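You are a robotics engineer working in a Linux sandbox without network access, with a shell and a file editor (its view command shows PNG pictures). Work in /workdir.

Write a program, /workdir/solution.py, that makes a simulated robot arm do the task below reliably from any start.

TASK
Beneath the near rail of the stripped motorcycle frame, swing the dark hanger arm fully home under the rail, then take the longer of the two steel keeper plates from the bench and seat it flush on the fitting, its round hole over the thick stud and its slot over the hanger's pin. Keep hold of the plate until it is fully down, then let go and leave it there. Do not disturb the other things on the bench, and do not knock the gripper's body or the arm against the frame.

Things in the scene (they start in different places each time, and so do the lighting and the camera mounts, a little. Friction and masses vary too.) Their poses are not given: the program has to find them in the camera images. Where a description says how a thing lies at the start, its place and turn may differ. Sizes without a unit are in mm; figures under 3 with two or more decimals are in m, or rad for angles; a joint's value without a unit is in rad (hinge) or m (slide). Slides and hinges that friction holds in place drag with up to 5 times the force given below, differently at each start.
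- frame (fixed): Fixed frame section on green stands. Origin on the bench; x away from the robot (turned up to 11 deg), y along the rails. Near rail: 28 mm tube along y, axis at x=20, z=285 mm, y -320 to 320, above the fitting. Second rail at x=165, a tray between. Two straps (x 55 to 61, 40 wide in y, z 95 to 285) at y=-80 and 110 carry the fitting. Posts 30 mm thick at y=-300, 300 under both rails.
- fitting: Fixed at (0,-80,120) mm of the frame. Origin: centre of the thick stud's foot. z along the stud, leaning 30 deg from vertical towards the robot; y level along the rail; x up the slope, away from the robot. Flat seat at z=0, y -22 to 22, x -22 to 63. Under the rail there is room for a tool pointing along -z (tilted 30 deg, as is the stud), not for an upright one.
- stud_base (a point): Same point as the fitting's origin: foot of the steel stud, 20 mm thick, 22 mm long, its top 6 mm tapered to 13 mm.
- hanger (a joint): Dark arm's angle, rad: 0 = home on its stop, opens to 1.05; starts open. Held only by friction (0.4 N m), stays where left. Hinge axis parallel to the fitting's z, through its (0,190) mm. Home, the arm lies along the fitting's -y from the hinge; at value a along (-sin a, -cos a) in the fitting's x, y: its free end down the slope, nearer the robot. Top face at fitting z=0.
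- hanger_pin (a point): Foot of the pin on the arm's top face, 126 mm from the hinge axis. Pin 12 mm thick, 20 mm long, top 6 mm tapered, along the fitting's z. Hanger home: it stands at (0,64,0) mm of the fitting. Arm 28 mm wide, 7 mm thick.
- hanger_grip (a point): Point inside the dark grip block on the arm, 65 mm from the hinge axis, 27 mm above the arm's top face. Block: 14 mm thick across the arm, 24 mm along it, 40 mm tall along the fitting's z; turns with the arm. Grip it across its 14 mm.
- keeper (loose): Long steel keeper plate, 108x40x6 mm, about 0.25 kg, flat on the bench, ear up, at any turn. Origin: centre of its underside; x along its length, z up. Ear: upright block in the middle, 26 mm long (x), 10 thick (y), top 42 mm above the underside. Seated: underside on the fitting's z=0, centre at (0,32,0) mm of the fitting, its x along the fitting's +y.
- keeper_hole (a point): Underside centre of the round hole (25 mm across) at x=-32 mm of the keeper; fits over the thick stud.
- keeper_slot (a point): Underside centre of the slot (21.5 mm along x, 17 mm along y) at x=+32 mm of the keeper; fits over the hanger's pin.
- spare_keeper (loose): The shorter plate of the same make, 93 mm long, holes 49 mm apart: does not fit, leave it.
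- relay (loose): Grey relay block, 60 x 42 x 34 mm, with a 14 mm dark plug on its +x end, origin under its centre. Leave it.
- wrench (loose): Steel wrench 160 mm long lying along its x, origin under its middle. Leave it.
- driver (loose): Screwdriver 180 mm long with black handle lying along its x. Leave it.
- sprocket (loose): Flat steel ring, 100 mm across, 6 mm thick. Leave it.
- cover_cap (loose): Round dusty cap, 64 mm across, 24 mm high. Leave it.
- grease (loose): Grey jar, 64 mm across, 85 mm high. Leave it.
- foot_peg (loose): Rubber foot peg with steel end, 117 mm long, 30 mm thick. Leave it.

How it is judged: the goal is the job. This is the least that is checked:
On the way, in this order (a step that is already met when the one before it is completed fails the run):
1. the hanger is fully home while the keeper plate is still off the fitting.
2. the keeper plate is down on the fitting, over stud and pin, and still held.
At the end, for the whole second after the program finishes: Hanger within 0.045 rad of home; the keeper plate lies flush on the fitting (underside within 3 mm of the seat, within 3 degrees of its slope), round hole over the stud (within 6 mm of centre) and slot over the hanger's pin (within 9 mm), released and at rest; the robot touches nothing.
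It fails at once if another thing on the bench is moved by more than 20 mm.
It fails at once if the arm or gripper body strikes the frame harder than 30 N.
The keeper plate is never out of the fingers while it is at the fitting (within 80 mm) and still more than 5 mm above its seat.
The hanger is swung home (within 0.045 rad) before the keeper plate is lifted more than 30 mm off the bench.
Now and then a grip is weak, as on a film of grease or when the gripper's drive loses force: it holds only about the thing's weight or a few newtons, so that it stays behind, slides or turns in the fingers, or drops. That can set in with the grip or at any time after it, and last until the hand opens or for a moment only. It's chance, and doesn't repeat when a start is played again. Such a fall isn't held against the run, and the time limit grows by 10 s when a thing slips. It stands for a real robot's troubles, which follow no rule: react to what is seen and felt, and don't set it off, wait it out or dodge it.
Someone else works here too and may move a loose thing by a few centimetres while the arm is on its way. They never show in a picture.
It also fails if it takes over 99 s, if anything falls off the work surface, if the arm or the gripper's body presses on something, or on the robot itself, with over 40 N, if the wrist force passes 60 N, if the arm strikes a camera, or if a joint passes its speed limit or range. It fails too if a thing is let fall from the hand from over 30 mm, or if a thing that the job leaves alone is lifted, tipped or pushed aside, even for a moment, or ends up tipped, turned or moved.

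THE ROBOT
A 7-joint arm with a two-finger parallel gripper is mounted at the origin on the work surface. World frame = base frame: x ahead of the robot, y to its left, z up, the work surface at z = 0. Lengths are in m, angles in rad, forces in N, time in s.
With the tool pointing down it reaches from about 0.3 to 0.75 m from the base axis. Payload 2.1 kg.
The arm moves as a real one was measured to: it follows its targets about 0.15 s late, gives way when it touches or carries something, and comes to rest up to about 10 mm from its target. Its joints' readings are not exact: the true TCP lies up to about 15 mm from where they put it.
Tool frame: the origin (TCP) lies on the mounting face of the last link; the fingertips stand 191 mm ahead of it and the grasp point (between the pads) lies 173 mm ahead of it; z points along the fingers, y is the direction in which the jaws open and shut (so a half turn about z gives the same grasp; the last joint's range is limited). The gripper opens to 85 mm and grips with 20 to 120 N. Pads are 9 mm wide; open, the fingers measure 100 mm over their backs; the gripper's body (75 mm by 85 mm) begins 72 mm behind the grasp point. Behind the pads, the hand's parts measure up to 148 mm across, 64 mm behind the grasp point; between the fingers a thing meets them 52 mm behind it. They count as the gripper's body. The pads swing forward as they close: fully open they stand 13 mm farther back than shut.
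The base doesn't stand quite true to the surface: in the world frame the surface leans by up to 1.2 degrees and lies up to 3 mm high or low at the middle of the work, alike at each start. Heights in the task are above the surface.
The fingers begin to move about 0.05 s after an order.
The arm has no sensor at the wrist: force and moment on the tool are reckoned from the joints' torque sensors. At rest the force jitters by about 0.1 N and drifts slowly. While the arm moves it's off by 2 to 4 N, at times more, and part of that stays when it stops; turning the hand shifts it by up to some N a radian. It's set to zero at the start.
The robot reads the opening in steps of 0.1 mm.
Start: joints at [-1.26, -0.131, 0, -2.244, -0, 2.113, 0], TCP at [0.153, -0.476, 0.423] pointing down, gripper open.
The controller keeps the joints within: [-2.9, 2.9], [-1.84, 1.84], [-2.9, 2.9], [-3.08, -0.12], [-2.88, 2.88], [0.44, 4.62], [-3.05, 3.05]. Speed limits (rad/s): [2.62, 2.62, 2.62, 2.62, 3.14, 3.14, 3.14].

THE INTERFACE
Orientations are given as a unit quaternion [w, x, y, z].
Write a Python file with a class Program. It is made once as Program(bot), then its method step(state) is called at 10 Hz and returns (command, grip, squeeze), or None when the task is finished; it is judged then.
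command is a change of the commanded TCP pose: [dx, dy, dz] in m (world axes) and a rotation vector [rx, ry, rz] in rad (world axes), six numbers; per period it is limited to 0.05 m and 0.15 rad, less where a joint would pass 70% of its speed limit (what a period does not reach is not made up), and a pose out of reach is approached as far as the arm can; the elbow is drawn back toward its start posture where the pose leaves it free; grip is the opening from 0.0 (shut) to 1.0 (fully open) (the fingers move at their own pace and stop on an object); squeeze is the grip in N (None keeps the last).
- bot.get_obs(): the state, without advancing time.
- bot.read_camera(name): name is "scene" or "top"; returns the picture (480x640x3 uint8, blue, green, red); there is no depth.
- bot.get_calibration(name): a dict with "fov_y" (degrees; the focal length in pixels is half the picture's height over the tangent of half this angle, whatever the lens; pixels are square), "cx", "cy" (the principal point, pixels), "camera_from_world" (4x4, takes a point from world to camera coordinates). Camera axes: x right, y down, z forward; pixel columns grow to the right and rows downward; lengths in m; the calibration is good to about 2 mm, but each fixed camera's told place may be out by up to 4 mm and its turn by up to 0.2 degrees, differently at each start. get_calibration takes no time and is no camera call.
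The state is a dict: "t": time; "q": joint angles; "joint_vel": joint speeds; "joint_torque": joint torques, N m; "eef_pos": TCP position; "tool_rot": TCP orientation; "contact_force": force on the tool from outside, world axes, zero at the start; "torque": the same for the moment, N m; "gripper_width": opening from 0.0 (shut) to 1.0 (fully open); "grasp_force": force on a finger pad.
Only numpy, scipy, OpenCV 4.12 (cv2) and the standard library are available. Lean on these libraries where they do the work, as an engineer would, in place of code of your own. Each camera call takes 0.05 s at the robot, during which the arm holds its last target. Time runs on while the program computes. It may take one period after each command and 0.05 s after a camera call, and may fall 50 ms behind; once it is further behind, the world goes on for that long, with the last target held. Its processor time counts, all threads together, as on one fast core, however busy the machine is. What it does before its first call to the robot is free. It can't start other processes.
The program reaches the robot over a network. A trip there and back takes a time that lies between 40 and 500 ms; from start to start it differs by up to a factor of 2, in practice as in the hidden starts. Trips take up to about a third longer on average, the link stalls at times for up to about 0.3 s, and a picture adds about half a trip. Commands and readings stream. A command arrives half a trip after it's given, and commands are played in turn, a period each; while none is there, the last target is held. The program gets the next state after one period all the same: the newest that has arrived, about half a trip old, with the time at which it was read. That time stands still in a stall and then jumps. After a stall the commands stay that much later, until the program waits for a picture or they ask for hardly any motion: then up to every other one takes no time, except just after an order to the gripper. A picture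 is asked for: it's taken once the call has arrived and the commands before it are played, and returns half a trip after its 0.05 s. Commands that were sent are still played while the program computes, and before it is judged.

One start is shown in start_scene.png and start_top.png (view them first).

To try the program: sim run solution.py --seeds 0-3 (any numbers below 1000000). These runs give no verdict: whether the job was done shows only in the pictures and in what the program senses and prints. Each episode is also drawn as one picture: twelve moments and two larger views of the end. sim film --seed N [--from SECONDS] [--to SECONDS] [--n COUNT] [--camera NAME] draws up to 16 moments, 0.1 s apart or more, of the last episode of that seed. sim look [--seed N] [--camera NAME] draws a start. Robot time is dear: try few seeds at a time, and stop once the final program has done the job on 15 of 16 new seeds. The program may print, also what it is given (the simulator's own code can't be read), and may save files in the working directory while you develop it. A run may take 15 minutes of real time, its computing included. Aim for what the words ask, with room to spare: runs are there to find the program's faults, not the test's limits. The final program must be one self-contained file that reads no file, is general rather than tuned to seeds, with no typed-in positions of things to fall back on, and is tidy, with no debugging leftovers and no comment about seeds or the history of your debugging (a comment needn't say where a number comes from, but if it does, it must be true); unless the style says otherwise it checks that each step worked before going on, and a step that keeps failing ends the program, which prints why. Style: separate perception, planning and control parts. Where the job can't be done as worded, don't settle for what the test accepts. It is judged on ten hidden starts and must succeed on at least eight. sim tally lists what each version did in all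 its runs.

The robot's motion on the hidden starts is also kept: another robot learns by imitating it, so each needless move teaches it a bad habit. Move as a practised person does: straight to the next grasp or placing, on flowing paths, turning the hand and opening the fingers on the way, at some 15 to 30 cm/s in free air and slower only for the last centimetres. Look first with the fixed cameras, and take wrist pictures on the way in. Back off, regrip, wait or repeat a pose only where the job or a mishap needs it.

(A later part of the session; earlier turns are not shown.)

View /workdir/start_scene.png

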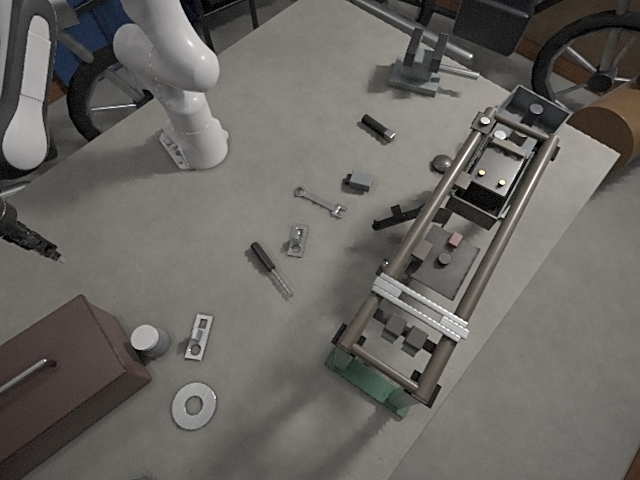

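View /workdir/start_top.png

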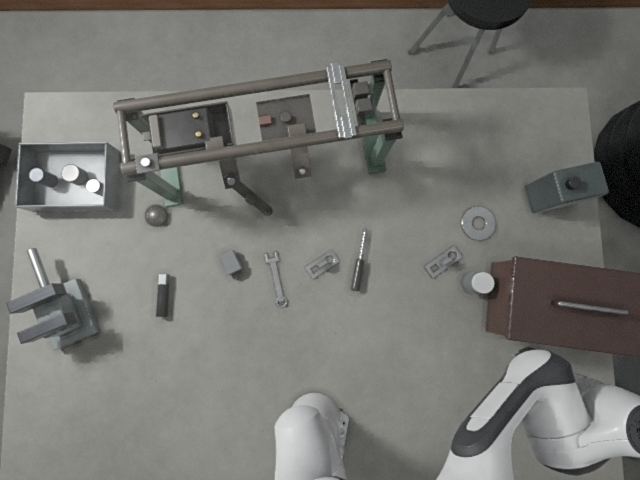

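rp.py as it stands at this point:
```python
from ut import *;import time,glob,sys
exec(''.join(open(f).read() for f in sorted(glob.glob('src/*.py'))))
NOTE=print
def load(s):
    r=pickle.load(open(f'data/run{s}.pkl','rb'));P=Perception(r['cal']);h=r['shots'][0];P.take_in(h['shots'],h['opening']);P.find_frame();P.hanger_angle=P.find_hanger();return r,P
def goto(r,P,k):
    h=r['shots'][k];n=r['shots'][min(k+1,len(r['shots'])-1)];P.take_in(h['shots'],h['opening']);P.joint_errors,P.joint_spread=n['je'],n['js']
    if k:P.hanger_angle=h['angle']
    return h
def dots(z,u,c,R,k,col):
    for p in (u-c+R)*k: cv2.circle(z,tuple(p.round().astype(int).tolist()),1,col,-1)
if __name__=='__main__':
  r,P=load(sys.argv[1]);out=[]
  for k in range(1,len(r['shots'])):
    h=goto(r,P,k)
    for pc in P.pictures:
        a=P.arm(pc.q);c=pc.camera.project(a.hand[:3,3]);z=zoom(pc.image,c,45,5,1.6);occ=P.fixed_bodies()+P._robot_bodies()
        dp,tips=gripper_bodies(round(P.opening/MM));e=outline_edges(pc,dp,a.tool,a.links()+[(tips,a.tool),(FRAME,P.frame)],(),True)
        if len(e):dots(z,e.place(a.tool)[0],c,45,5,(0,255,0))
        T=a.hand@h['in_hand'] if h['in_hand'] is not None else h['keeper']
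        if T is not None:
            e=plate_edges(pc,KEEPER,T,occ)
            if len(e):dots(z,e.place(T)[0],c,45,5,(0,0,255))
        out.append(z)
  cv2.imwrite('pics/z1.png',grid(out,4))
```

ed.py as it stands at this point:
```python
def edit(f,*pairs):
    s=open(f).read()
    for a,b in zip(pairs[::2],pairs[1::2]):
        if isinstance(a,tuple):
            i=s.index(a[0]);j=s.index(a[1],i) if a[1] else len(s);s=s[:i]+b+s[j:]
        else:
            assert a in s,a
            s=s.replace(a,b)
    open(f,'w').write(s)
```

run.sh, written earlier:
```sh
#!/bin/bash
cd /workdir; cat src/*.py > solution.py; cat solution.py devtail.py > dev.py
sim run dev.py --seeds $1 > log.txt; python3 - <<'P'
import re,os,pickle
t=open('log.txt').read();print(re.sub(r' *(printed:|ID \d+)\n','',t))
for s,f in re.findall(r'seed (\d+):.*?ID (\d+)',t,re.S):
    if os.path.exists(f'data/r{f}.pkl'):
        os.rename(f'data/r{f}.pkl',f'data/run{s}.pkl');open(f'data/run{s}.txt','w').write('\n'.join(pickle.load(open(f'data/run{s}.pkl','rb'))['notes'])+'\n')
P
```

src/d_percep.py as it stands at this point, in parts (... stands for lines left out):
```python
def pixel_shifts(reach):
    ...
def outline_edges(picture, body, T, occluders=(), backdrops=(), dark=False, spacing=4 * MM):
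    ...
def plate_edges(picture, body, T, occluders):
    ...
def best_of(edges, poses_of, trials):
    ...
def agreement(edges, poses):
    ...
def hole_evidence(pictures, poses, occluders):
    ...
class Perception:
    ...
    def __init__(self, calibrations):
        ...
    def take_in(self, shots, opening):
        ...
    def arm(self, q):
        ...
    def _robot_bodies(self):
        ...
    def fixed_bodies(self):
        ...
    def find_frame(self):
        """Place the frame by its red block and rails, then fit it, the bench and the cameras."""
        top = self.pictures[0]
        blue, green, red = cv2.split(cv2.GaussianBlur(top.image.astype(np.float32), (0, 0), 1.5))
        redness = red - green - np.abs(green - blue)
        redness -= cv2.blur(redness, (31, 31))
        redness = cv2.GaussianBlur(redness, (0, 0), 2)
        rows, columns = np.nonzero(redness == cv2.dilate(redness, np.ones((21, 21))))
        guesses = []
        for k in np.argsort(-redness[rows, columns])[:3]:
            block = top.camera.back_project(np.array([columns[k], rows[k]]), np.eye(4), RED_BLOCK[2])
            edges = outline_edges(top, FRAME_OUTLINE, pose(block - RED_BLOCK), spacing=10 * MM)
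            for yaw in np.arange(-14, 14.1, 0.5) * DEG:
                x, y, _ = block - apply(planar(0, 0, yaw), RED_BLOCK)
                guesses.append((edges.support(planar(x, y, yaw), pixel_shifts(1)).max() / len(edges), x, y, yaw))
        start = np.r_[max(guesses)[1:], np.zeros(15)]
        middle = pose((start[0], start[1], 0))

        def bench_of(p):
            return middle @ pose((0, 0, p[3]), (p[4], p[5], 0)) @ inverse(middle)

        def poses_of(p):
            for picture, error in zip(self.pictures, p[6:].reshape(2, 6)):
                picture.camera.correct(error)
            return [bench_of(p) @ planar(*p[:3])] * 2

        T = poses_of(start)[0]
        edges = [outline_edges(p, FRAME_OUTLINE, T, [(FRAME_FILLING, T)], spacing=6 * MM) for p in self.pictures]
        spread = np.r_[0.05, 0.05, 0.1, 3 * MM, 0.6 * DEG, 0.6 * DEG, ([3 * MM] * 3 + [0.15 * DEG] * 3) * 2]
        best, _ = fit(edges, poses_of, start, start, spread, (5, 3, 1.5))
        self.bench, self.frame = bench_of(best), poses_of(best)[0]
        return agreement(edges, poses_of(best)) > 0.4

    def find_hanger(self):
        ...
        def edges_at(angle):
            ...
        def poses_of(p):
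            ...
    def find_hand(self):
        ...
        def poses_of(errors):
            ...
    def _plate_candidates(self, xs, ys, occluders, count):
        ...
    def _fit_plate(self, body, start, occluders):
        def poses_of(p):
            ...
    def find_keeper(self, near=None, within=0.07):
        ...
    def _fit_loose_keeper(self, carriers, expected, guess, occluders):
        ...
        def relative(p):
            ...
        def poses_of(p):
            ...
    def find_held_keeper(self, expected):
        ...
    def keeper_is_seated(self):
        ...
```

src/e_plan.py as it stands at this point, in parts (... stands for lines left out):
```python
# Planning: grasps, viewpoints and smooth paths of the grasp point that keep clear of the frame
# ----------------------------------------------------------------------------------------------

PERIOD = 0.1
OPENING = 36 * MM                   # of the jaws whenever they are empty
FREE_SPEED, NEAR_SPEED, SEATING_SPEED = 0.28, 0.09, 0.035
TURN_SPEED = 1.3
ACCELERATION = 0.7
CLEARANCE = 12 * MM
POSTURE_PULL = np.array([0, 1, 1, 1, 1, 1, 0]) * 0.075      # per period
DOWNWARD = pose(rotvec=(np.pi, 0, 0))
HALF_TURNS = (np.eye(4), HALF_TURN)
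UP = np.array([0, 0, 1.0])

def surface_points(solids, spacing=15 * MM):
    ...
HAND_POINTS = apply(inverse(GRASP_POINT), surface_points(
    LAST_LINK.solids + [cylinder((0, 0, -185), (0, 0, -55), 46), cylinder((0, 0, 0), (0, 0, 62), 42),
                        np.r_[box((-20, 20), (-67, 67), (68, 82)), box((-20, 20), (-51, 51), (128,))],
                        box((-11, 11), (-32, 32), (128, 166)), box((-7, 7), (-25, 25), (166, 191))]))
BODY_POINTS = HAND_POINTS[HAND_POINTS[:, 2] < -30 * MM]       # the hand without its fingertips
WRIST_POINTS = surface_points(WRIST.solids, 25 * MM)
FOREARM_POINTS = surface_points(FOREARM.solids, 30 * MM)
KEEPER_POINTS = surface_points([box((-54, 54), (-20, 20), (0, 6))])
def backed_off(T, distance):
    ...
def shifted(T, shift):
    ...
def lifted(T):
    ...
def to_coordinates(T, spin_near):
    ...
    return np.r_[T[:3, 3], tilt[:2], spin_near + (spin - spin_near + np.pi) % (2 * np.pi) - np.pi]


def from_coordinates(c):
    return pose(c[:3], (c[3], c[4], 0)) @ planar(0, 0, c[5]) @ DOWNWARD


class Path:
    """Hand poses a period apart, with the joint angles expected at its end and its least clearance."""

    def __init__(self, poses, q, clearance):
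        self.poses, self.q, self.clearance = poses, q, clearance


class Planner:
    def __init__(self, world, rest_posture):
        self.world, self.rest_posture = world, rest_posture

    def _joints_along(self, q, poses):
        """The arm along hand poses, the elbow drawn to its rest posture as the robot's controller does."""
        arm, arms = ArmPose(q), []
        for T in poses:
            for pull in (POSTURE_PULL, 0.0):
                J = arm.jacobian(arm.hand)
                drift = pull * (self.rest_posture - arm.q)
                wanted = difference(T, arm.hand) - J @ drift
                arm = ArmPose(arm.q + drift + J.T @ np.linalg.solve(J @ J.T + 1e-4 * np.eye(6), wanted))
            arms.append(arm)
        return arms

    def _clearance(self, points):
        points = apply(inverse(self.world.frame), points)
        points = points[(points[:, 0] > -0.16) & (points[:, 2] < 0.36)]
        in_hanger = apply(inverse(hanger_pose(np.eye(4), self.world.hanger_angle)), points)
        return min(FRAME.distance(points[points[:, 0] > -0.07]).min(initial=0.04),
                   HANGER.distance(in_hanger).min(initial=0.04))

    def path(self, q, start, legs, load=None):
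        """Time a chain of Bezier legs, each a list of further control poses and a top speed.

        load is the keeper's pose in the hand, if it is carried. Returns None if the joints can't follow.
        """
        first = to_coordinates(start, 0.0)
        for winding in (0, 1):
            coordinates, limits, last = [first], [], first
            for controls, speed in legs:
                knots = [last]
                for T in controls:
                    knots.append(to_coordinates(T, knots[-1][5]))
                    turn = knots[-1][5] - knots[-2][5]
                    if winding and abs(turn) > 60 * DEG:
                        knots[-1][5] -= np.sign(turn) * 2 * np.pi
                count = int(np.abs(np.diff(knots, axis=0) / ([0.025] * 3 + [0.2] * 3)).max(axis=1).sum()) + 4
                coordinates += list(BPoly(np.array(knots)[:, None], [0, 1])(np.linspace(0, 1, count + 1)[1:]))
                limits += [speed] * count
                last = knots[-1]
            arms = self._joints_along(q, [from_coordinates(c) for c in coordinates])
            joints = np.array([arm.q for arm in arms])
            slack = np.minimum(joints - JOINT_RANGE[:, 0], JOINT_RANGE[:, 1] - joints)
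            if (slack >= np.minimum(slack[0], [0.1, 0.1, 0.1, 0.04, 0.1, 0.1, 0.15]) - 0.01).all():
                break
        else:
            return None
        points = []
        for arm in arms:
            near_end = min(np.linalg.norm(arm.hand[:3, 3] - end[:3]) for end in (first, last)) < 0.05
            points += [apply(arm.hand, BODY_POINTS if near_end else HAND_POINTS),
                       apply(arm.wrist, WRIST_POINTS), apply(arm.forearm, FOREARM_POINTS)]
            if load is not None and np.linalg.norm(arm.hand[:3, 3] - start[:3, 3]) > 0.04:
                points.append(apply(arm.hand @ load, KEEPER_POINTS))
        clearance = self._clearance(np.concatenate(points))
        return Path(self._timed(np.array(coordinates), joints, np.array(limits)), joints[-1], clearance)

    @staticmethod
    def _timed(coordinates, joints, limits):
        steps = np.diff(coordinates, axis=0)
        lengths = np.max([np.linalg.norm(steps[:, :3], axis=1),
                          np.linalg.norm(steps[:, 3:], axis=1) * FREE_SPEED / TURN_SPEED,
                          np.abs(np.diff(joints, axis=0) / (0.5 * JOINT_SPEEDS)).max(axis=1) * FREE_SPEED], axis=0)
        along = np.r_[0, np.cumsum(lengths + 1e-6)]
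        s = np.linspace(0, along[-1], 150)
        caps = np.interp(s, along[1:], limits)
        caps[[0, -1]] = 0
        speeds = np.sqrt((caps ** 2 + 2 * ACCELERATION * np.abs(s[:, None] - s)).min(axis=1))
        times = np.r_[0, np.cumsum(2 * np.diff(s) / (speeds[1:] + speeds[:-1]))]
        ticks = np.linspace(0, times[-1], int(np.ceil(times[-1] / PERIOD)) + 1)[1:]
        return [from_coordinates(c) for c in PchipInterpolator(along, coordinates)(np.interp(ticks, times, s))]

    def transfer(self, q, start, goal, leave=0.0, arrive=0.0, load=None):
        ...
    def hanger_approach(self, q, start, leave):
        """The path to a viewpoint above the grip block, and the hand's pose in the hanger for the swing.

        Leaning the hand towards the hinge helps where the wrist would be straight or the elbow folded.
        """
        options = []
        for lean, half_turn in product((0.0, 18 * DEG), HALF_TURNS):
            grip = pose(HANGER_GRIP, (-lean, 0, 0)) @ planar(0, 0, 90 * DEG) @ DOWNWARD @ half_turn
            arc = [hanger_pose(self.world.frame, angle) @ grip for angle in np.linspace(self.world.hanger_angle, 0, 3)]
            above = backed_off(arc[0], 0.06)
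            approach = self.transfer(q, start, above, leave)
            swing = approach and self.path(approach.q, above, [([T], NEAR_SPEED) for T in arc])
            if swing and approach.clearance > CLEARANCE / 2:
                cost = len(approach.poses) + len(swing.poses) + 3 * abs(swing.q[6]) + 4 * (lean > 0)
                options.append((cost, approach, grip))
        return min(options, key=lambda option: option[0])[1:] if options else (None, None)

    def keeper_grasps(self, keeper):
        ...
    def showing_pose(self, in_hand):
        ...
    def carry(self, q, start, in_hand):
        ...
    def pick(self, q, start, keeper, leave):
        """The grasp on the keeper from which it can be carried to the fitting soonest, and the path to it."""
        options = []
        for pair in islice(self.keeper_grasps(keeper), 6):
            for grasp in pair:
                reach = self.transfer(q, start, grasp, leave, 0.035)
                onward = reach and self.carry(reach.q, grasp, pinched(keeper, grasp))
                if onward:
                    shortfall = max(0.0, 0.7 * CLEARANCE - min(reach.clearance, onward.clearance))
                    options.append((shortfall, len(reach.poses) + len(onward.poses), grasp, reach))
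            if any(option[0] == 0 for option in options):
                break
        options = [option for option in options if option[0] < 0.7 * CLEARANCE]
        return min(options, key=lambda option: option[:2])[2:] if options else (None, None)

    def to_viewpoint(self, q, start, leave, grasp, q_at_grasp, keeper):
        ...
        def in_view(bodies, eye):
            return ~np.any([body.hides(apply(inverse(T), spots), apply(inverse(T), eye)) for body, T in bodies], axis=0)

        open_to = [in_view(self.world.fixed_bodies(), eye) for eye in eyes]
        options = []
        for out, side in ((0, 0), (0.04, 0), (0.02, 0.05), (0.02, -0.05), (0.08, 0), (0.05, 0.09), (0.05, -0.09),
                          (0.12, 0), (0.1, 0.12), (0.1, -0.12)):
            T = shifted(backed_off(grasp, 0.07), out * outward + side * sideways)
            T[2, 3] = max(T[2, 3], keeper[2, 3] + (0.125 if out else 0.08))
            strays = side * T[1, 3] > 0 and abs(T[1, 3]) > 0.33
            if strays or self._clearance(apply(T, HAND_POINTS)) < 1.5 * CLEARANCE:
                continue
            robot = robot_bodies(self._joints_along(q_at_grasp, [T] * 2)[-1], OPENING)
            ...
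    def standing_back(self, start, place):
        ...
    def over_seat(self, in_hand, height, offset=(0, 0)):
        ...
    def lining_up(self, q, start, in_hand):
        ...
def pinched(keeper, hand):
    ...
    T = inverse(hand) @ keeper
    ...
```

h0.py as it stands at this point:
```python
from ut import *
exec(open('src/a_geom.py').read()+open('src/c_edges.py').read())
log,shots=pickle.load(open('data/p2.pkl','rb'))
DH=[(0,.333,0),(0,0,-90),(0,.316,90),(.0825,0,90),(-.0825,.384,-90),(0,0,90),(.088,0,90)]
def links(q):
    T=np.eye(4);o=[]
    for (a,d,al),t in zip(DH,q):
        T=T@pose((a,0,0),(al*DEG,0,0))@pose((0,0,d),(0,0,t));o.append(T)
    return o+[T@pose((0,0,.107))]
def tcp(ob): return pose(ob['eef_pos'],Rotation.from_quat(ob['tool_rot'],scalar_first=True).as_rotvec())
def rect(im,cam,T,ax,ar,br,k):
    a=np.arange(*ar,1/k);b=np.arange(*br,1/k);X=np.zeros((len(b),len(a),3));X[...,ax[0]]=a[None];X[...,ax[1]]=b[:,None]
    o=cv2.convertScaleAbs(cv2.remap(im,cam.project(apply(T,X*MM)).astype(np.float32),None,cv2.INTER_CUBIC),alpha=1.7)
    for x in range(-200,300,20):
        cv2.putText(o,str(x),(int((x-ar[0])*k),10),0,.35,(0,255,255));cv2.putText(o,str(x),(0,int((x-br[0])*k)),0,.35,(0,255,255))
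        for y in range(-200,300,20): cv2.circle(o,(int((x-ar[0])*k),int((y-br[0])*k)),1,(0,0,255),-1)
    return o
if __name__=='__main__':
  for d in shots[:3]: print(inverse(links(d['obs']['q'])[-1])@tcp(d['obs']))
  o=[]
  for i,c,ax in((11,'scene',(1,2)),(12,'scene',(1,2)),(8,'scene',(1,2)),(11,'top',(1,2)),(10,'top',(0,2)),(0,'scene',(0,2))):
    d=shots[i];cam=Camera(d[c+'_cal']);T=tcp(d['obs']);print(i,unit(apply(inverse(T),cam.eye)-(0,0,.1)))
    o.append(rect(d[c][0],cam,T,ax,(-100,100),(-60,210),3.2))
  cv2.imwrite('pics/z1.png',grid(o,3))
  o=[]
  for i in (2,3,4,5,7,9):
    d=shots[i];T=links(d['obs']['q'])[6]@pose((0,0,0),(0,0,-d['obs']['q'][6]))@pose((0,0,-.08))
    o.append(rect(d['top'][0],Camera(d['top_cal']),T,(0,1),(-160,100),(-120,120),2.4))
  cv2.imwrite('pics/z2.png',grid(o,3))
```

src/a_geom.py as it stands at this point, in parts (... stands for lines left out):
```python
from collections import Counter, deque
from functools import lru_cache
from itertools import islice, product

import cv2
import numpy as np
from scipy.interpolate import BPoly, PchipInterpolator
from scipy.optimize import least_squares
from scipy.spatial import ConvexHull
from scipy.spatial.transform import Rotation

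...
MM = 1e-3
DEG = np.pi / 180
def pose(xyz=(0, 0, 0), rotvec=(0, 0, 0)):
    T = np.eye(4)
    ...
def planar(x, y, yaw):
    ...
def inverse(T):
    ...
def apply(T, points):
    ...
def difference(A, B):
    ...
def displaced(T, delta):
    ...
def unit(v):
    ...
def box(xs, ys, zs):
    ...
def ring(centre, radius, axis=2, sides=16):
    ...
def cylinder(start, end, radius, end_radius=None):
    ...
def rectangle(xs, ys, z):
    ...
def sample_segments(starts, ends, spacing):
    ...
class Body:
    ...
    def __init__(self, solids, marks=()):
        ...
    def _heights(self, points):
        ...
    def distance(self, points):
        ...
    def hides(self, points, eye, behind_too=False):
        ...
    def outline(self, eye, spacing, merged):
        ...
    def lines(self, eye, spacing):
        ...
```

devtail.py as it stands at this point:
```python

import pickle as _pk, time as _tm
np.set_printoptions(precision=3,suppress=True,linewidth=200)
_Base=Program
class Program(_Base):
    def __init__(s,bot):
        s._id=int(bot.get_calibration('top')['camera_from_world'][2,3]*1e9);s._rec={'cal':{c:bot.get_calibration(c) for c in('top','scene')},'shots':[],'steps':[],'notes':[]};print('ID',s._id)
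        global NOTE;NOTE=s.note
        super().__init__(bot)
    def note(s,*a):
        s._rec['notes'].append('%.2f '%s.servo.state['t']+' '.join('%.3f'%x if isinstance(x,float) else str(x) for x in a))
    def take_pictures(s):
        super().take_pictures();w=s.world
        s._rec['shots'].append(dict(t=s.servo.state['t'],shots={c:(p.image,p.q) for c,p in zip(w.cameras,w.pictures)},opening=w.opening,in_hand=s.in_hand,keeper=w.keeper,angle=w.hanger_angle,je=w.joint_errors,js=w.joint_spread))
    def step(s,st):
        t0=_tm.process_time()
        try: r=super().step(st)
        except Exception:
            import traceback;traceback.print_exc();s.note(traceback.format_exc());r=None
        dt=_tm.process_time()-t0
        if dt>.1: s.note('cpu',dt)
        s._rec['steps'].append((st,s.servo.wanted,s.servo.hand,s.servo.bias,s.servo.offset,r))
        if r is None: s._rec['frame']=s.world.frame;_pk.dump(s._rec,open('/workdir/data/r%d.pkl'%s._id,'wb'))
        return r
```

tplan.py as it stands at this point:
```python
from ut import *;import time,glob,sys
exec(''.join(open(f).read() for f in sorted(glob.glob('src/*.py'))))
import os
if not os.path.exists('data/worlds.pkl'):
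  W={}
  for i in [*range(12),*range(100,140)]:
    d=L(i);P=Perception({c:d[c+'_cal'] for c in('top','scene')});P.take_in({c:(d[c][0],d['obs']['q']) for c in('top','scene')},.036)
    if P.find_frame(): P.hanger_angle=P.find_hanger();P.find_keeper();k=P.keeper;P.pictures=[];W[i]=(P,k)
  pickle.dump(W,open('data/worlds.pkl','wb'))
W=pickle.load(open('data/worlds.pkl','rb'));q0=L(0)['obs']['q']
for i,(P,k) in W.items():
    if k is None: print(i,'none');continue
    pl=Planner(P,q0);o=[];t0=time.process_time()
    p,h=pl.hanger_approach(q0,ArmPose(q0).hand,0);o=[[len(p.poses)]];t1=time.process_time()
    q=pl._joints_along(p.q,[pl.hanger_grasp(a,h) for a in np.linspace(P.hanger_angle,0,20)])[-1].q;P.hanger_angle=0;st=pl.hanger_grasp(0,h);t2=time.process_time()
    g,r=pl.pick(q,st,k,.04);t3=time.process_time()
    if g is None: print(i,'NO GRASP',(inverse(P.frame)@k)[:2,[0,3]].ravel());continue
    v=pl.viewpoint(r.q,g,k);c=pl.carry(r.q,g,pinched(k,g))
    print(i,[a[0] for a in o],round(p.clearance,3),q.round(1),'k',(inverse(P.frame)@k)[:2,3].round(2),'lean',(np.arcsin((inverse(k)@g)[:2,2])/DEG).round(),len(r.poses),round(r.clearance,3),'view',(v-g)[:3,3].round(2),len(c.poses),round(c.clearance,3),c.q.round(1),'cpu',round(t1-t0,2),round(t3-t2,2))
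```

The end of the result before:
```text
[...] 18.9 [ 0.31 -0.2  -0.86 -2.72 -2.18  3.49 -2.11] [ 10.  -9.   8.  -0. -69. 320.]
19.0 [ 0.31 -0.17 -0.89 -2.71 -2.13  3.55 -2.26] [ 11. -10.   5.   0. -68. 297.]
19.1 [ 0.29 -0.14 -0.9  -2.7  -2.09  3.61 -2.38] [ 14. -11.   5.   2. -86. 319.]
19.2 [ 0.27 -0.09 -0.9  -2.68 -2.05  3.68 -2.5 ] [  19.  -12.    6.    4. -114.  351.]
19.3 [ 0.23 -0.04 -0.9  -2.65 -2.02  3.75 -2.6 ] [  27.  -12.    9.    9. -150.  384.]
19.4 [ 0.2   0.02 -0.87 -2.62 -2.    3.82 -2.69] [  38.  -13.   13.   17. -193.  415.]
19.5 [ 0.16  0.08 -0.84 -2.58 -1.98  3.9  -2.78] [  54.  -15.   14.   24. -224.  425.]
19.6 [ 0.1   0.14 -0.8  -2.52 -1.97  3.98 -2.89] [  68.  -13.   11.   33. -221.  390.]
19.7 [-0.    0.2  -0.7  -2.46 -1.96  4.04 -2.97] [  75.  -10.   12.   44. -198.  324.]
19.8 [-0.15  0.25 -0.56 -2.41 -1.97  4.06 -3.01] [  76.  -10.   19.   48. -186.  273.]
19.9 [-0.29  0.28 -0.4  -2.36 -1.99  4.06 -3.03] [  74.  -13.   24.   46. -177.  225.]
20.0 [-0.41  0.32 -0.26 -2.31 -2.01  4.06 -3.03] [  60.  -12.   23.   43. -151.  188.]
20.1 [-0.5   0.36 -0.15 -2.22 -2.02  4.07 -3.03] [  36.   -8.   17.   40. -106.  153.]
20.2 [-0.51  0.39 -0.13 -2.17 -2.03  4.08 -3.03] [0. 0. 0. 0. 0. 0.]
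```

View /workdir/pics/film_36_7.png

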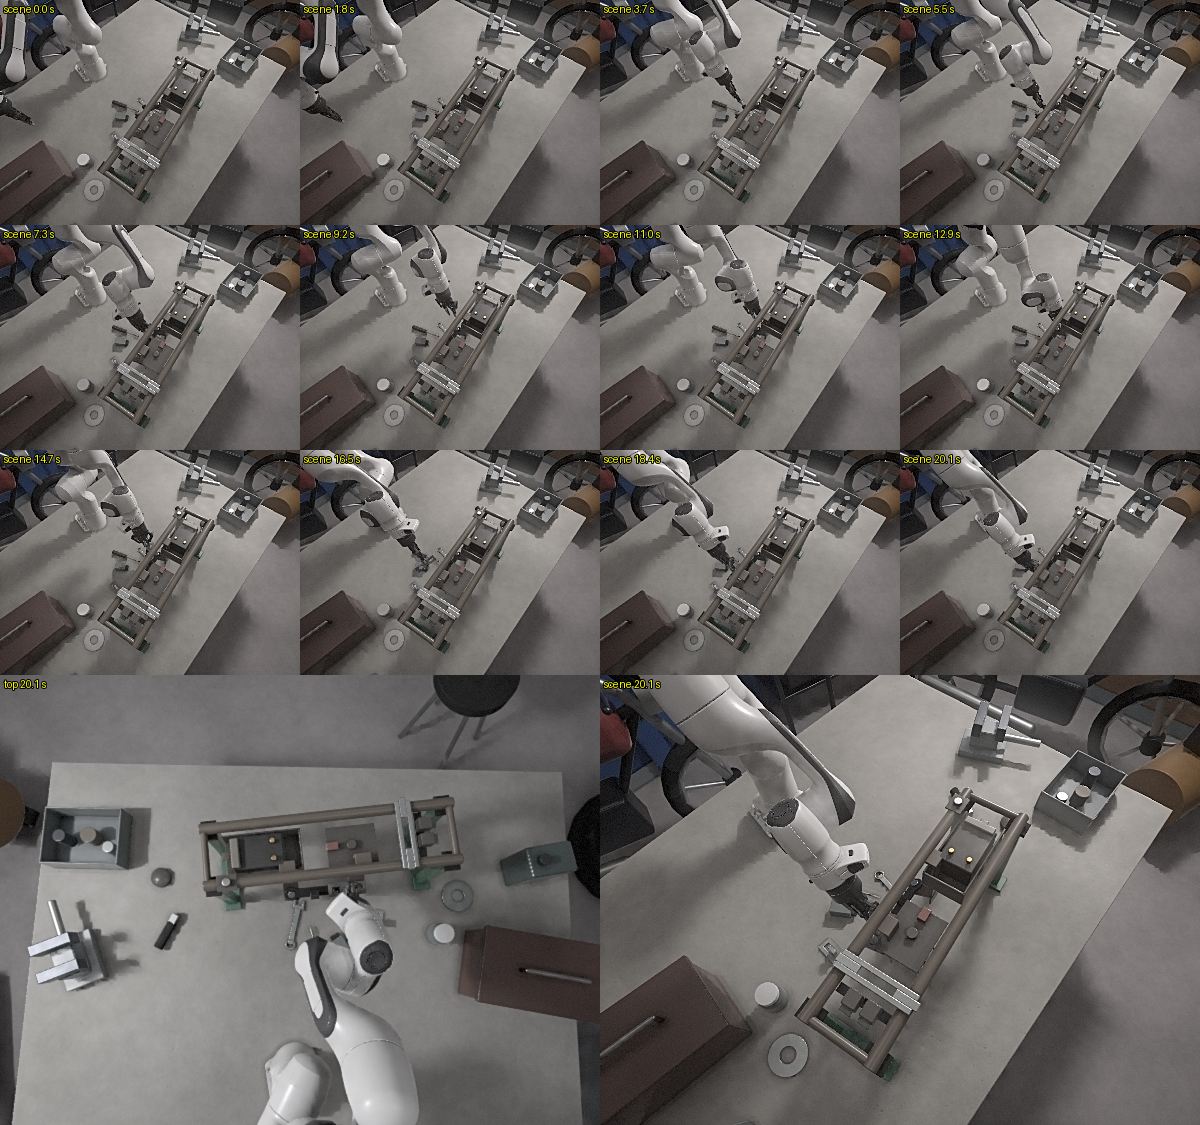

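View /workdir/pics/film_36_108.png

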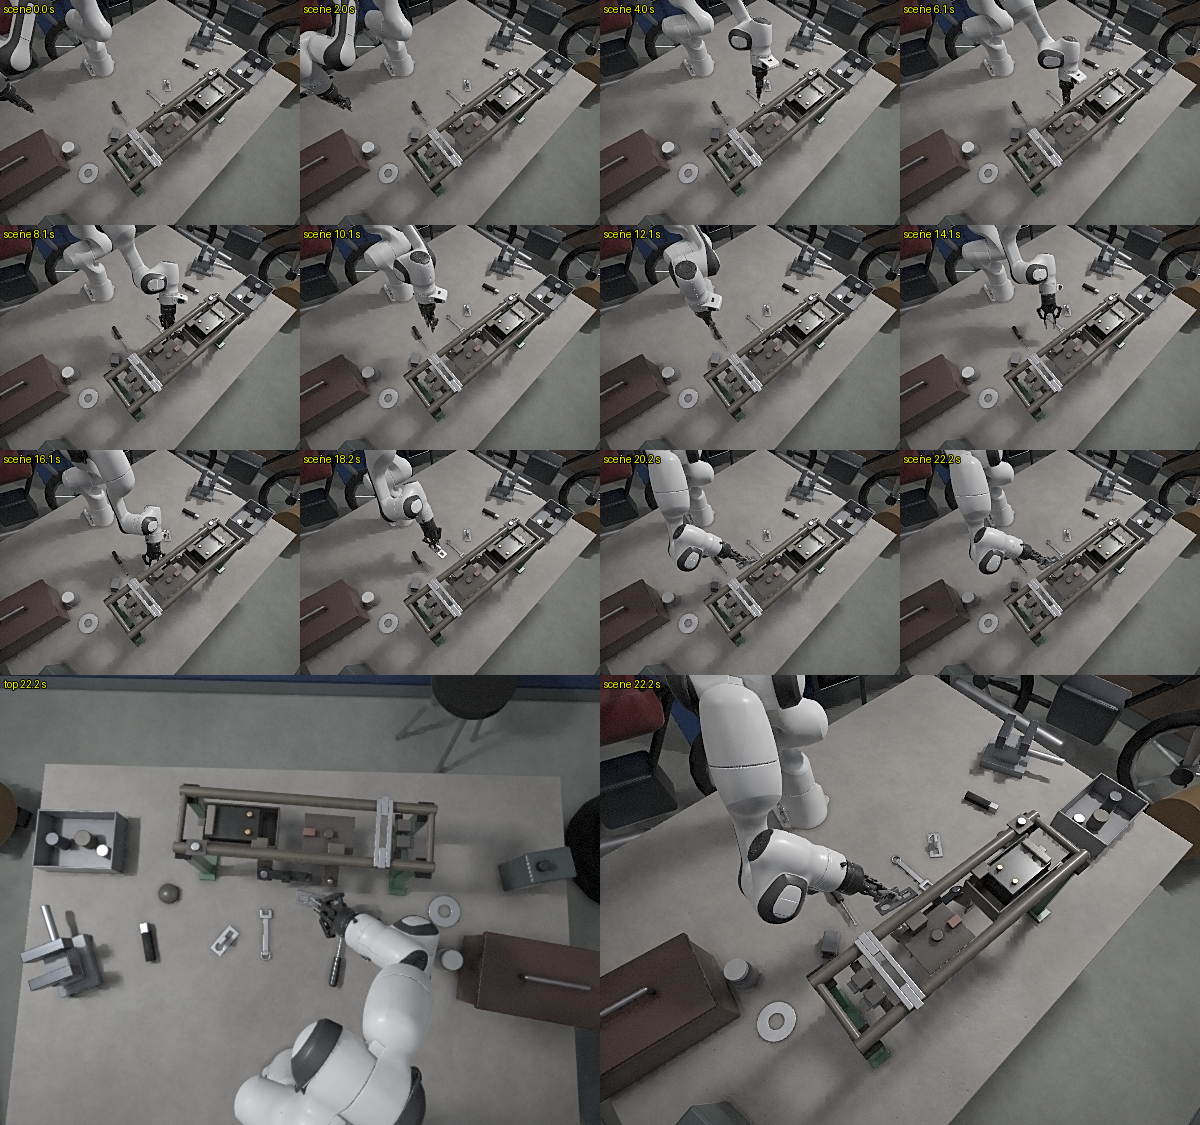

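```bash
cd /workdir; cat > ns2.py <<'E'
from rp import *
R=[pickle.load(open(f'data/run{s}.pkl','rb'))['steps'] for s in(0,4,8,9,108,7)]
def sim(S,w,lam,cap,it):
    q0=S[0][0]['q'];arm=ArmPose(q0);T=arm.tool;o=[]
    for s in S[:-1]:
        T=displaced(T,s[5][0])
        for k in range(it):
            J=arm.jacobian(arm.tool);d=np.clip((k==0)*w*(q0-arm.q),-cap,cap);Jp=J.T@inverse(J@J.T+lam*np.eye(6));arm=ArmPose(arm.q+d+Jp@(difference(T,arm.tool)-J@d))
        o.append(arm.q)
    Q=np.array([s[0]['q'] for s in S]);o=np.array(o);return np.sqrt(np.mean((o[:-4]-Q[4:-1])**2))
for name,m in(('3',[0,0,1,0,0,0,0]),('35',[0,0,1,0,1,0,0]),('234',[0,1,1,1,0,0,0]),('2-6',[0,1,1,1,1,1,0]),('2-7',[0,1,1,1,1,1,1])):
  for k,cap in((.05,9),(.075,9),(.11,9),(.11,.04),(.2,.03)):
    for lam in(1e-4,3e-3):
      print(name,k,cap,lam,np.round([sim(S,k*np.array(m),lam,cap,3) for S in R],3))
E
OMP_NUM_THREADS=1 python3 ns2.py; cat > t8.py <<'E'
from rp import *
for i in [*range(12)]:
    d=L(i);P=Perception({c:d[c+'_cal'] for c in('top','scene')});P.take_in({c:(d[c][0],d['obs']['q']) for c in('top','scene')},.036);P.find_frame()
    e=[outline_edges(p,FRAME_OUTLINE,P.frame,[(FRAME_FILLING,P.frame)]) for p in P.pictures];print(i,[agreement([x],[P.frame]).round(2) for x in e],P.frame[:3,3],difference(P.frame,np.eye(4))[3:]/DEG)
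    if i==9:
        o=[]
        for p,x in zip(P.pictures,e):
            c=p.camera.project(apply(P.frame,(.09,0,.28)));z=zoom(p.image,c,175,2.8,1.5);dots(z,x.place(P.frame)[0],c,175,2.8,(0,0,255));o.append(z)
        cv2.imwrite('pics/z1.png',grid(o,2))
E
python3 t8.py
```

View /workdir/pics/z1.png

```text
3 0.05 9 0.0001 [0.068 0.115 0.048 0.084 0.265 0.042]
3 0.05 9 0.003 [0.068 0.103 0.047 0.082 0.238 0.046]
3 0.075 9 0.0001 [0.047 0.051 0.043 0.047 0.255 0.033]
3 0.075 9 0.003 [0.053 0.046 0.041 0.047 0.23  0.033]
3 0.11 9 0.0001 [0.076 0.044 0.075 0.05  0.256 0.058]
3 0.11 9 0.003 [0.108 0.046 0.072 0.05  0.103 0.056]
3 0.11 0.04 0.0001 [0.37  0.032 0.055 0.046 0.249 0.053]
3 0.11 0.04 0.003 [0.349 0.029 0.05  0.045 0.23  0.052]
3 0.2 0.03 0.0001 [0.414 0.052 0.061 0.062 0.247 0.06 ]
3 0.2 0.03 0.003 [0.403 0.043 0.053 0.061 0.231 0.059]
35 0.05 9 0.0001 [0.046 0.036 0.053 0.045 0.106 0.085]
35 0.05 9 0.003 [0.05  0.03  0.048 0.044 0.067 0.083]
35 0.075 9 0.0001 [0.048 0.052 0.068 0.041 0.068 0.16 ]
35 0.075 9 0.003 [0.054 0.057 0.062 0.041 0.08  0.161]
35 0.11 9 0.0001 [0.079 0.108 0.1   0.076 0.119 0.54 ]
35 0.11 9 0.003 [0.09  0.112 0.095 0.077 0.143 0.52 ]
35 0.11 0.04 0.0001 [0.06  0.051 0.091 0.048 0.261 0.126]
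35 0.11 0.04 0.003 [0.062 0.055 0.081 0.049 0.24  0.123]
35 0.2 0.03 0.0001 [0.076 0.06  0.1   0.057 0.274 0.118]
35 0.2 0.03 0.003 [0.078 0.065 0.092 0.057 0.245 0.116]
234 0.05 9 0.0001 [0.064 0.108 0.044 0.072 0.263 0.043]
234 0.05 9 0.003 [0.062 0.097 0.044 0.07  0.238 0.047]
234 0.075 9 0.0001 [0.05  0.048 0.047 0.043 0.255 0.033]
234 0.075 9 0.003 [0.055 0.043 0.045 0.042 0.233 0.034]
234 0.11 9 0.0001 [0.08  0.044 0.079 0.055 0.259 0.055]
234 0.11 9 0.003 [0.466 0.046 0.076 0.055 0.235 0.053]
234 0.11 0.04 0.0001 [0.226 0.03  0.061 0.045 0.252 0.054]
234 0.11 0.04 0.003 [0.224 0.028 0.056 0.045 0.234 0.053]
234 0.2 0.03 0.0001 [0.254 0.047 0.064 0.055 0.249 0.061]
234 0.2 0.03 0.003 [0.257 0.04  0.057 0.054 0.233 0.06 ]
2-6 0.05 9 0.0001 [0.044 0.053 0.047 0.043 0.094 0.051]
2-6 0.05 9 0.003 [0.048 0.045 0.044 0.042 0.061 0.049]
2-6 0.075 9 0.0001 [0.046 0.034 0.064 0.04  0.06  0.103]
2-6 0.075 9 0.003 [0.053 0.039 0.059 0.041 0.072 0.101]
2-6 0.11 9 0.0001 [0.078 0.085 0.098 0.074 0.097 0.167]
2-6 0.11 9 0.003 [0.093 0.09  0.093 0.074 0.113 0.171]
2-6 0.11 0.04 0.0001 [0.058 0.042 0.091 0.052 0.247 0.095]
2-6 0.11 0.04 0.003 [0.059 0.047 0.082 0.053 0.23  0.092]
2-6 0.2 0.03 0.0001 [0.074 0.052 0.101 0.059 0.255 0.096]
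2-6 0.2 0.03 0.003 [0.075 0.057 0.094 0.059 0.233 0.094]
2-7 0.05 9 0.0001 [0.302 0.086 0.069 0.063 0.248 0.054]
2-7 0.05 9 0.003 [0.287 0.081 0.068 0.062 0.118 0.057]
2-7 0.075 9 0.0001 [0.274 0.094 0.086 0.067 0.255 0.048]
2-7 0.075 9 0.003 [0.144 0.096 0.086 0.067 0.129 0.05 ]
2-7 0.11 9 0.0001 [0.532 0.132 0.116 0.096 0.264 0.065]
2-7 0.11 9 0.003 [0.527 0.135 0.115 0.096 0.146 0.066]
2-7 0.11 0.04 0.0001 [0.231 0.081 0.089 0.055 0.263 0.046]
2-7 0.11 0.04 0.003 [0.226 0.085 0.085 0.055 0.245 0.046]
2-7 0.2 0.03 0.0001 [0.258 0.084 0.101 0.061 0.258 0.055]
2-7 0.2 0.03 0.003 [0.258 0.088 0.096 0.061 0.242 0.053]
0 [np.float64(0.67), np.float64(0.67)] [ 0.5792 -0.0495 -0.0012] [  0.2868   0.1483 -10.11  ]
1 [np.float64(0.7), np.float64(0.62)] [ 0.6487  0.0233 -0.0034] [0.3562 0.0625 9.2111]
2 [np.float64(0.68), np.float64(0.7)] [ 0.668   0.0327 -0.0015] [ 0.5139  0.0407 -8.5005]
3 [np.float64(0.71), np.float64(0.66)] [ 0.5854  0.0459 -0.0015] [0.3756 0.0552 1.7481]
4 [np.float64(0.67), np.float64(0.7)] [ 0.6221 -0.0274 -0.0026] [ 0.5407  0.1344 -8.7068]
5 [np.float64(0.72), np.float64(0.7)] [ 0.6467  0.1533 -0.0009] [ 0.2844  0.1519 -4.5309]
6 [np.float64(0.72), np.float64(0.67)] [ 0.5986  0.0563 -0.0014] [ 0.3211 -0.0969 -2.3935]
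7 [np.float64(0.7), np.float64(0.69)] [ 0.5214 -0.0852 -0.0023] [ 0.2747 -0.0076  7.6531]
8 [np.float64(0.7), np.float64(0.64)] [ 0.5511  0.103  -0.0014] [0.4471 0.0209 5.8185]
9 [np.float64(0.69), np.float64(0.54)] [0.6128 0.1036 0.0014] [-0.2499  0.2602 -7.2269]
10 [np.float64(0.65), np.float64(0.68)] [ 0.5379 -0.1243 -0.0028] [ 0.4503  0.1118 -2.7228]
11 [np.float64(0.68), np.float64(0.72)] [ 0.6541 -0.0474 -0.0025] [ 0.1861  0.3087 -9.6333]
```

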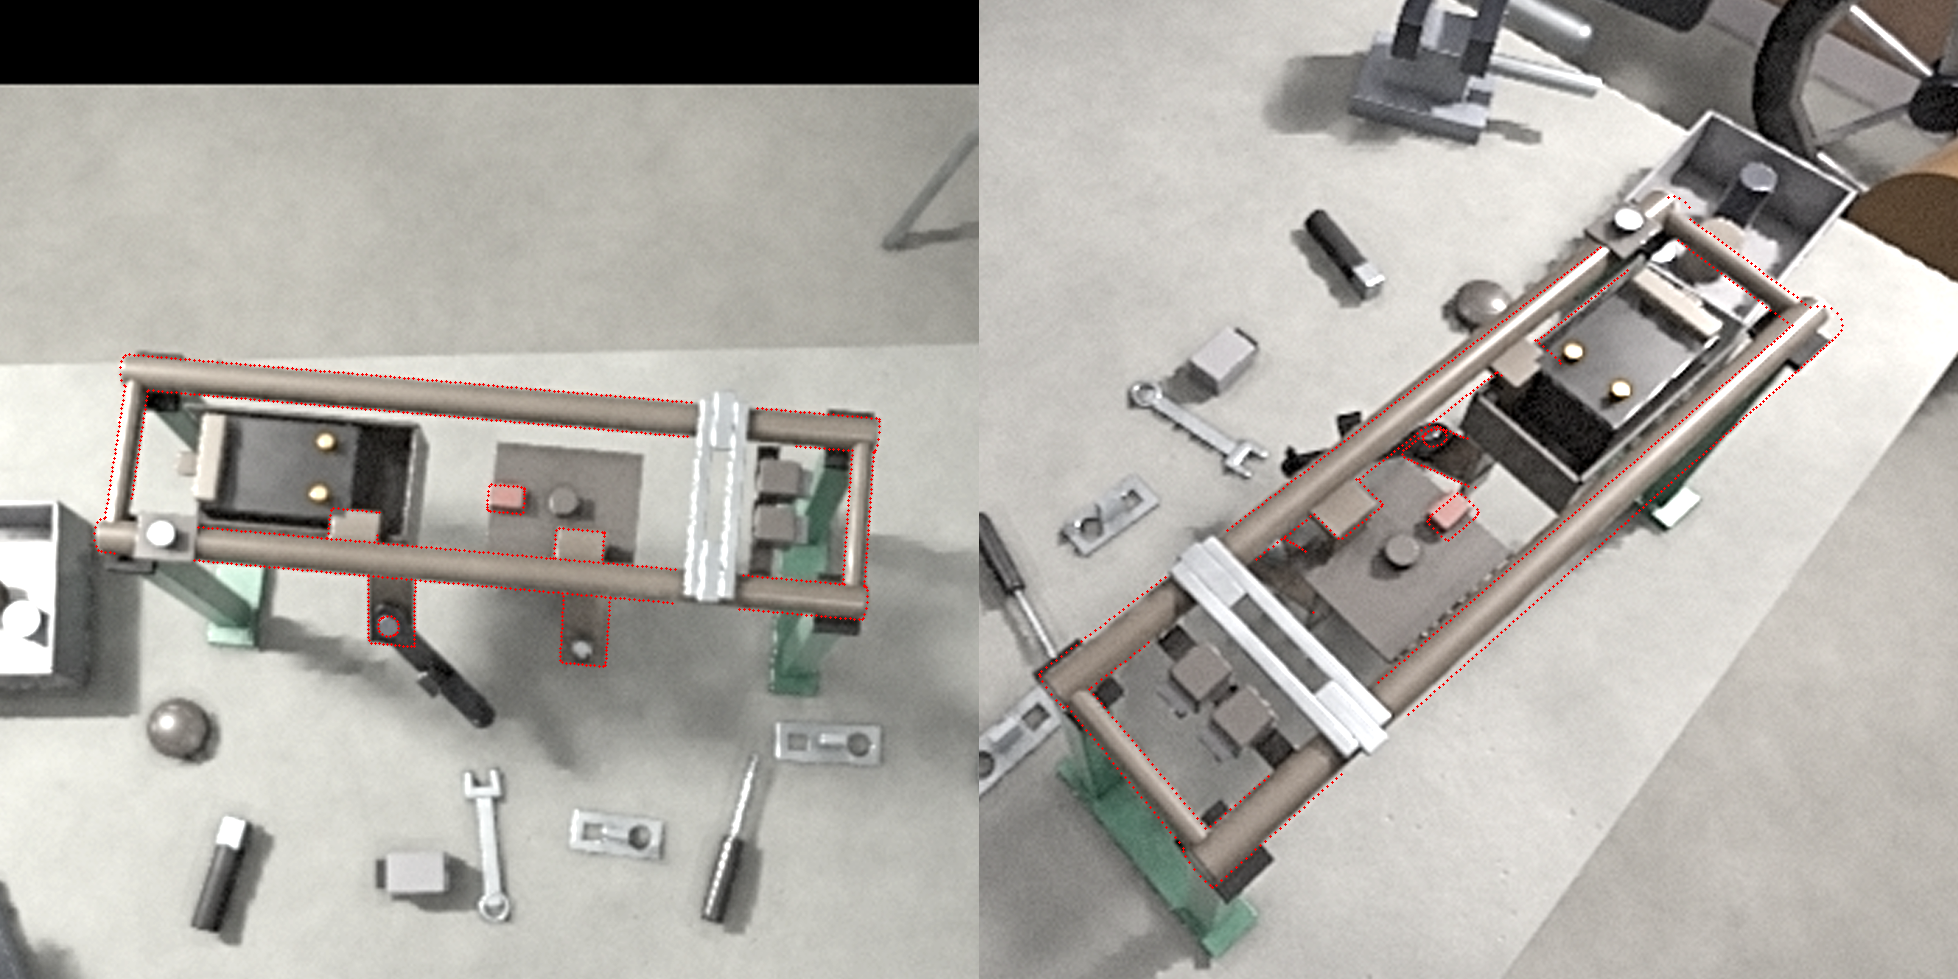

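```bash
cd /workdir; python3 - <<'E'
from ed import edit
edit('src/d_percep.py',"        start = np.r_[max(guesses)[1:], np.zeros(15)]\n        middle = pose((start[0], start[1], 0))","        told = np.r_[max(guesses)[1:], np.zeros(15)]\n        middle = pose((told[0], told[1], 0))",
"T = poses_of(start)[0]\n        edges = [outline_edges(p, FRAME","T = poses_of(told)[0]\n        edges = [outline_edges(p, FRAME",
"        best, _ = fit(edges, poses_of, start, start, spread, (5, 3, 1.5))",'''        start, shifts = told.copy(), pixel_shifts(7)
        for e, error in zip(edges, start[6:].reshape(2, 6)):
            right, down = shifts[e.support(T, shifts).argmax()] / e.picture.camera.focal
            error[3:5] = -down, right
        best, _ = fit(edges, poses_of, start, told, spread, (2.5, 2, 1.5))''')
edit('src/e_plan.py',"* 0.075 ","* 0.06 ",('    def _joints_along','    def _clearance'),'''    def _joints_along(self, q, poses, durations):
        """The arm along hand poses, the elbow drawn to its rest posture as the robot's controller does."""
        def toward(arm, T, drift):
            J = arm.jacobian(arm.hand)
            miss = difference(T, arm.hand) - J @ drift
            return ArmPose(arm.q + drift + J.T @ np.linalg.solve(J @ J.T + 3e-4 * np.eye(6), miss))

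        arms = [ArmPose(q)]
        for T, duration in zip(poses, durations):
            arm = toward(arms[-1], T, np.zeros(7))
            periods = max(duration, np.abs((arm.q - arms[-1].q) / PLANNED_JOINT_SPEEDS).max()) / PERIOD
            arms.append(toward(arm, T, min(periods, 4) * POSTURE_PULL * (self.rest_posture - arm.q)))
        return arms[1:]

''',"ACCELERATION = ","PLANNED_JOINT_SPEEDS = 0.45 * JOINT_SPEEDS\nACCELERATION = ","(0.5 * JOINT_SPEEDS)","PLANNED_JOINT_SPEEDS",
'''            arms = self._joints_along(q, [from_coordinates(c) for c in coordinates])
''','''            steps = np.diff(coordinates, axis=0)
            lengths = np.maximum(np.linalg.norm(steps[:, :3], axis=1),
                                 np.linalg.norm(steps[:, 3:], axis=1) * FREE_SPEED / TURN_SPEED)
            arms = self._joints_along(q, map(from_coordinates, coordinates), np.r_[0.3, lengths / limits])
''',"        return Path(self._timed(np.array(coordinates), joints, np.array(limits)), joints[-1], clearance)",
"""        poses = self._timed(coordinates, lengths, joints, limits)
        return Path(poses, joints[-1], clearance, len(poses) + 80 * max(0.0, 0.6 - slack[-1, [4, 6]].min()))""",
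('    def _timed','        along = '),'''    def _timed(coordinates, lengths, joints, limits):
        lengths = np.maximum(lengths, np.abs(np.diff(joints, axis=0) / PLANNED_JOINT_SPEEDS).max(axis=1) * FREE_SPEED)
''',('class Path','class Planner'),'''class Path(NamedTuple):
    poses: list             # of the hand, a period apart
    q: np.ndarray           # joint angles expected at the end
    clearance: float        # least distance from frame and hanger
    cost: float             # periods, and more for ending with the wrist near its limits


''',"len(approach.poses) + len(swing.poses) + 3 * abs(swing.q[6])","approach.cost + swing.cost + 3 * abs(swing.q[6])","len(reach.poses) + len(onward.poses)","reach.cost + onward.cost","[T] * 2)[-1], OPENING","[T], [0.0])[0], OPENING")
edit('src/a_geom.py',"import islice, product\n","import islice, product\nfrom typing import NamedTuple\n")
edit('devtail.py',"for x in a))","for x in a));s._f.write(s._rec['notes'][-1]+'\\n');s._f.flush()","        global NOTE","        s._f=open('/workdir/data/r%d.txt'%s._id,'w')\n        global NOTE",
"js=w.joint_spread))","js=w.joint_spread));_pk.dump(s._rec,open('/workdir/data/r%d.pkl'%s._id,'wb'))")
edit('run.sh',"open(f'data/run{s}.txt','w').write('\\n'.join(pickle.load(open(f'data/run{s}.pkl','rb'))['notes'])+'\\n')","os.rename(f'data/r{f}.txt',f'data/run{s}.txt')")
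import re
for f in('tplan2.py','tplan.py'):
    s=open(f).read();s=s.replace("np.linspace(P.hanger_angle,0,20)])","np.linspace(P.hanger_angle,0,20)],[.1]*20)");open(f,'w').write(s)
E
python3 t8.py; ./run.sh 7; cat log.txt; cut -c1-170 data/run7.txt | grep -v swing
```

```text
0 [np.float64(0.67), np.float64(0.67)] [ 0.5791 -0.0495 -0.0011] [  0.3033   0.1655 -10.1091]
1 [np.float64(0.7), np.float64(0.69)] [ 0.6493  0.021  -0.003 ] [0.505  0.0147 9.2237]
2 [np.float64(0.68), np.float64(0.7)] [ 0.6678  0.0329 -0.0017] [ 0.5474  0.0759 -8.4728]
3 [np.float64(0.71), np.float64(0.66)] [ 0.5854  0.0458 -0.0014] [0.3755 0.0524 1.7514]
4 [np.float64(0.67), np.float64(0.7)] [ 0.6221 -0.0275 -0.0025] [ 0.5216  0.1384 -8.7075]
5 [np.float64(0.72), np.float64(0.7)] [ 0.6467  0.1534 -0.001 ] [ 0.2948  0.152  -4.5322]
6 [np.float64(0.72), np.float64(0.67)] [ 0.5988  0.0563 -0.0014] [ 0.3219 -0.1531 -2.3949]
7 [np.float64(0.7), np.float64(0.69)] [ 0.5214 -0.0852 -0.0022] [0.2802 0.0018 7.6522]
8 [np.float64(0.7), np.float64(0.64)] [ 0.551   0.1031 -0.0014] [0.4616 0.0293 5.8165]
9 [np.float64(0.69), np.float64(0.59)] [ 0.6089  0.1076 -0.0013] [ 0.2415  0.54   -6.4958]
10 [np.float64(0.65), np.float64(0.68)] [ 0.5379 -0.1243 -0.0028] [ 0.4528  0.1203 -2.7252]
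11 [np.float64(0.68), np.float64(0.72)] [ 0.6541 -0.0473 -0.0025] [ 0.1915  0.3082 -9.6351]
seed 7: stopped at 20.76 s: the force at the wrist passed 60 N (20.76 s, 1.48 s of it while the program computed)
  peaks (forces smoothed over 0.04 s; joint_speed as a share of its limit): {'wrist_N': 66.95, 'joint_speed': 0.69}
    Trying again: the hand ran into something.
seed 7 drawn, picture: /workdir/pics/film_37_7.png
1 run

seed 7: stopped at 20.76 s: the force at the wrist passed 60 N (20.76 s, 1.48 s of it while the program computed)
  peaks (forces smoothed over 0.04 s; joint_speed as a share of its limit): {'wrist_N': 66.95, 'joint_speed': 0.69}
  printed:
    ID 1183780520
    Trying again: the hand ran into something.
seed 7 drawn, picture: /workdir/pics/film_37_7.png
1 run
0.27 start [ 0.521 -0.085 -0.002] 0.635 [ 0.492  0.091 -0.001] 0.554
0.27 path 23 0.040 [-0.347 -0.409  0.392 -2.886  1.077  2.92   1.116]
0.27 cpu 0.717
3.33 end -1 [ 22.483   4.901 -18.709] [-0.529 -0.535  0.491 -2.917  1.03   2.756  1.041]
3.88 hand True [-5.629  3.965 -2.088] [ 0.597 -0.842 -0.032 -0.839  0.463 -0.539 -0.053] [  3.55    0.006   4.585   5.602 -13.581  -5.303]
3.88 path 11 0.026 [-0.204 -0.096  0.304 -2.708  1.536  3.095  0.656]
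5.29 end 2 [-0.368 -0.085 -2.174] [-0.207 -0.107  0.305 -2.715  1.526  3.087  0.668]
5.69 shut 3 11.928 68.898 [ 0.798 -0.769 -0.   ]
7.79 grasp [ 0.     0.342 -0.94   0.   ]
7.79 path 13 0.016 [-0.244 -0.262  0.564 -2.881  0.459  2.986  1.349]
7.79 cpu 0.143
9.15 end -1 [ 13.222  -1.106 -12.257] [-0.229 -0.318  0.532 -2.902  0.517  2.97   1.259]
9.68 hand True [-0.167  0.568 -0.273] [ 0.735 -0.774 -0.111 -0.833  0.518 -0.514 -0.134] [ 6.53  -0.143  1.719  6.353 -5.458  0.535]
9.68 hanger 0.004 keeper [0.141 0.337 0.002] 1.000
9.68 path 20 0.026 [-0.19   0.261  0.185 -2.538 -1.253  3.139  2.705]
9.68 cpu 0.405
12.52 end 4 [-1.321  1.216 -3.012] [ 0.167  0.232 -0.135 -2.616 -0.866  3.222  2.388]
13.02 shut 4 9.364 63.751 [-2.25  -7.505 -3.26 ]
13.02 path 35 0.010 [ 0.562 -0.502 -1.088 -2.771 -0.535  2.918 -1.767]
13.02 cpu 0.105
13.72 MISHAP the hand ran into something
13.72 path 34 0.007 [ 0.57  -0.508 -1.099 -2.768 -0.557  2.915 -1.751]
13.72 cpu 0.108
17.12 end -1 [ 15.623 -31.133 -32.15 ] [ 0.456 -0.768 -1.075 -2.855 -0.899  2.729 -1.262]
17.80 hand True [-0.825 -7.354  4.666] [-0.534 -1.047  0.739 -0.613  0.541 -0.978 -0.307] [0. 0. 0. 0. 0. 0.]
17.80 held 0.573
17.80 held 0.573 0.379 1.000 [-0.967 -1.134  0.028  0.062 -0.178 -0.489]
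17.80 path 15 0.026 [ 0.757 -0.362 -1.199 -2.717 -0.332  3.017 -1.884]
17.80 cpu 0.120
19.42 end -1 [-2.402  0.622 -6.289] [ 0.718 -0.38  -1.17  -2.715 -0.371  2.993 -1.867]
19.42 funnel [-2.506 -0.533 32.301]
19.52 funnel [-1.988 -0.716 30.586]
19.52 seat [-1.988 -0.716 30.586] 26.000 0.000 0 6.911 73.721
19.62 seat [-1.815 -0.774 29.132] 22.500 1.032 0 6.911 73.722
19.73 seat [-2.182 -0.707 28.015] 19.000 1.117 0 6.911 73.722
19.82 seat [-1.84  -0.855 26.417] 15.500 0.713 0 6.911 73.724
19.92 seat [-0.794 -0.692 23.665] 12.000 1.519 0 6.911 73.727
20.02 seat [ 0.516  0.046 19.367] 8.500 1.546 0 6.911 73.729
20.12 seat [ 1.449  0.932 15.205] 5.000 1.094 0 6.911 73.729
20.22 seat [ 2.043  1.777 11.525] 1.500 0.834 0 6.911 73.727
20.32 seat [2.379 2.158 7.546] -2.000 0.264 0 6.911 73.706
20.43 seat [2.445 2.305 4.014] -5.500 2.182 0 6.911 73.703
20.52 seat [2.372 2.515 0.452] -9.000 1.717 0 6.911 73.701
20.62 seat [ 2.317  2.742 -3.135] -12.500 0.806 0 6.911 73.712
```

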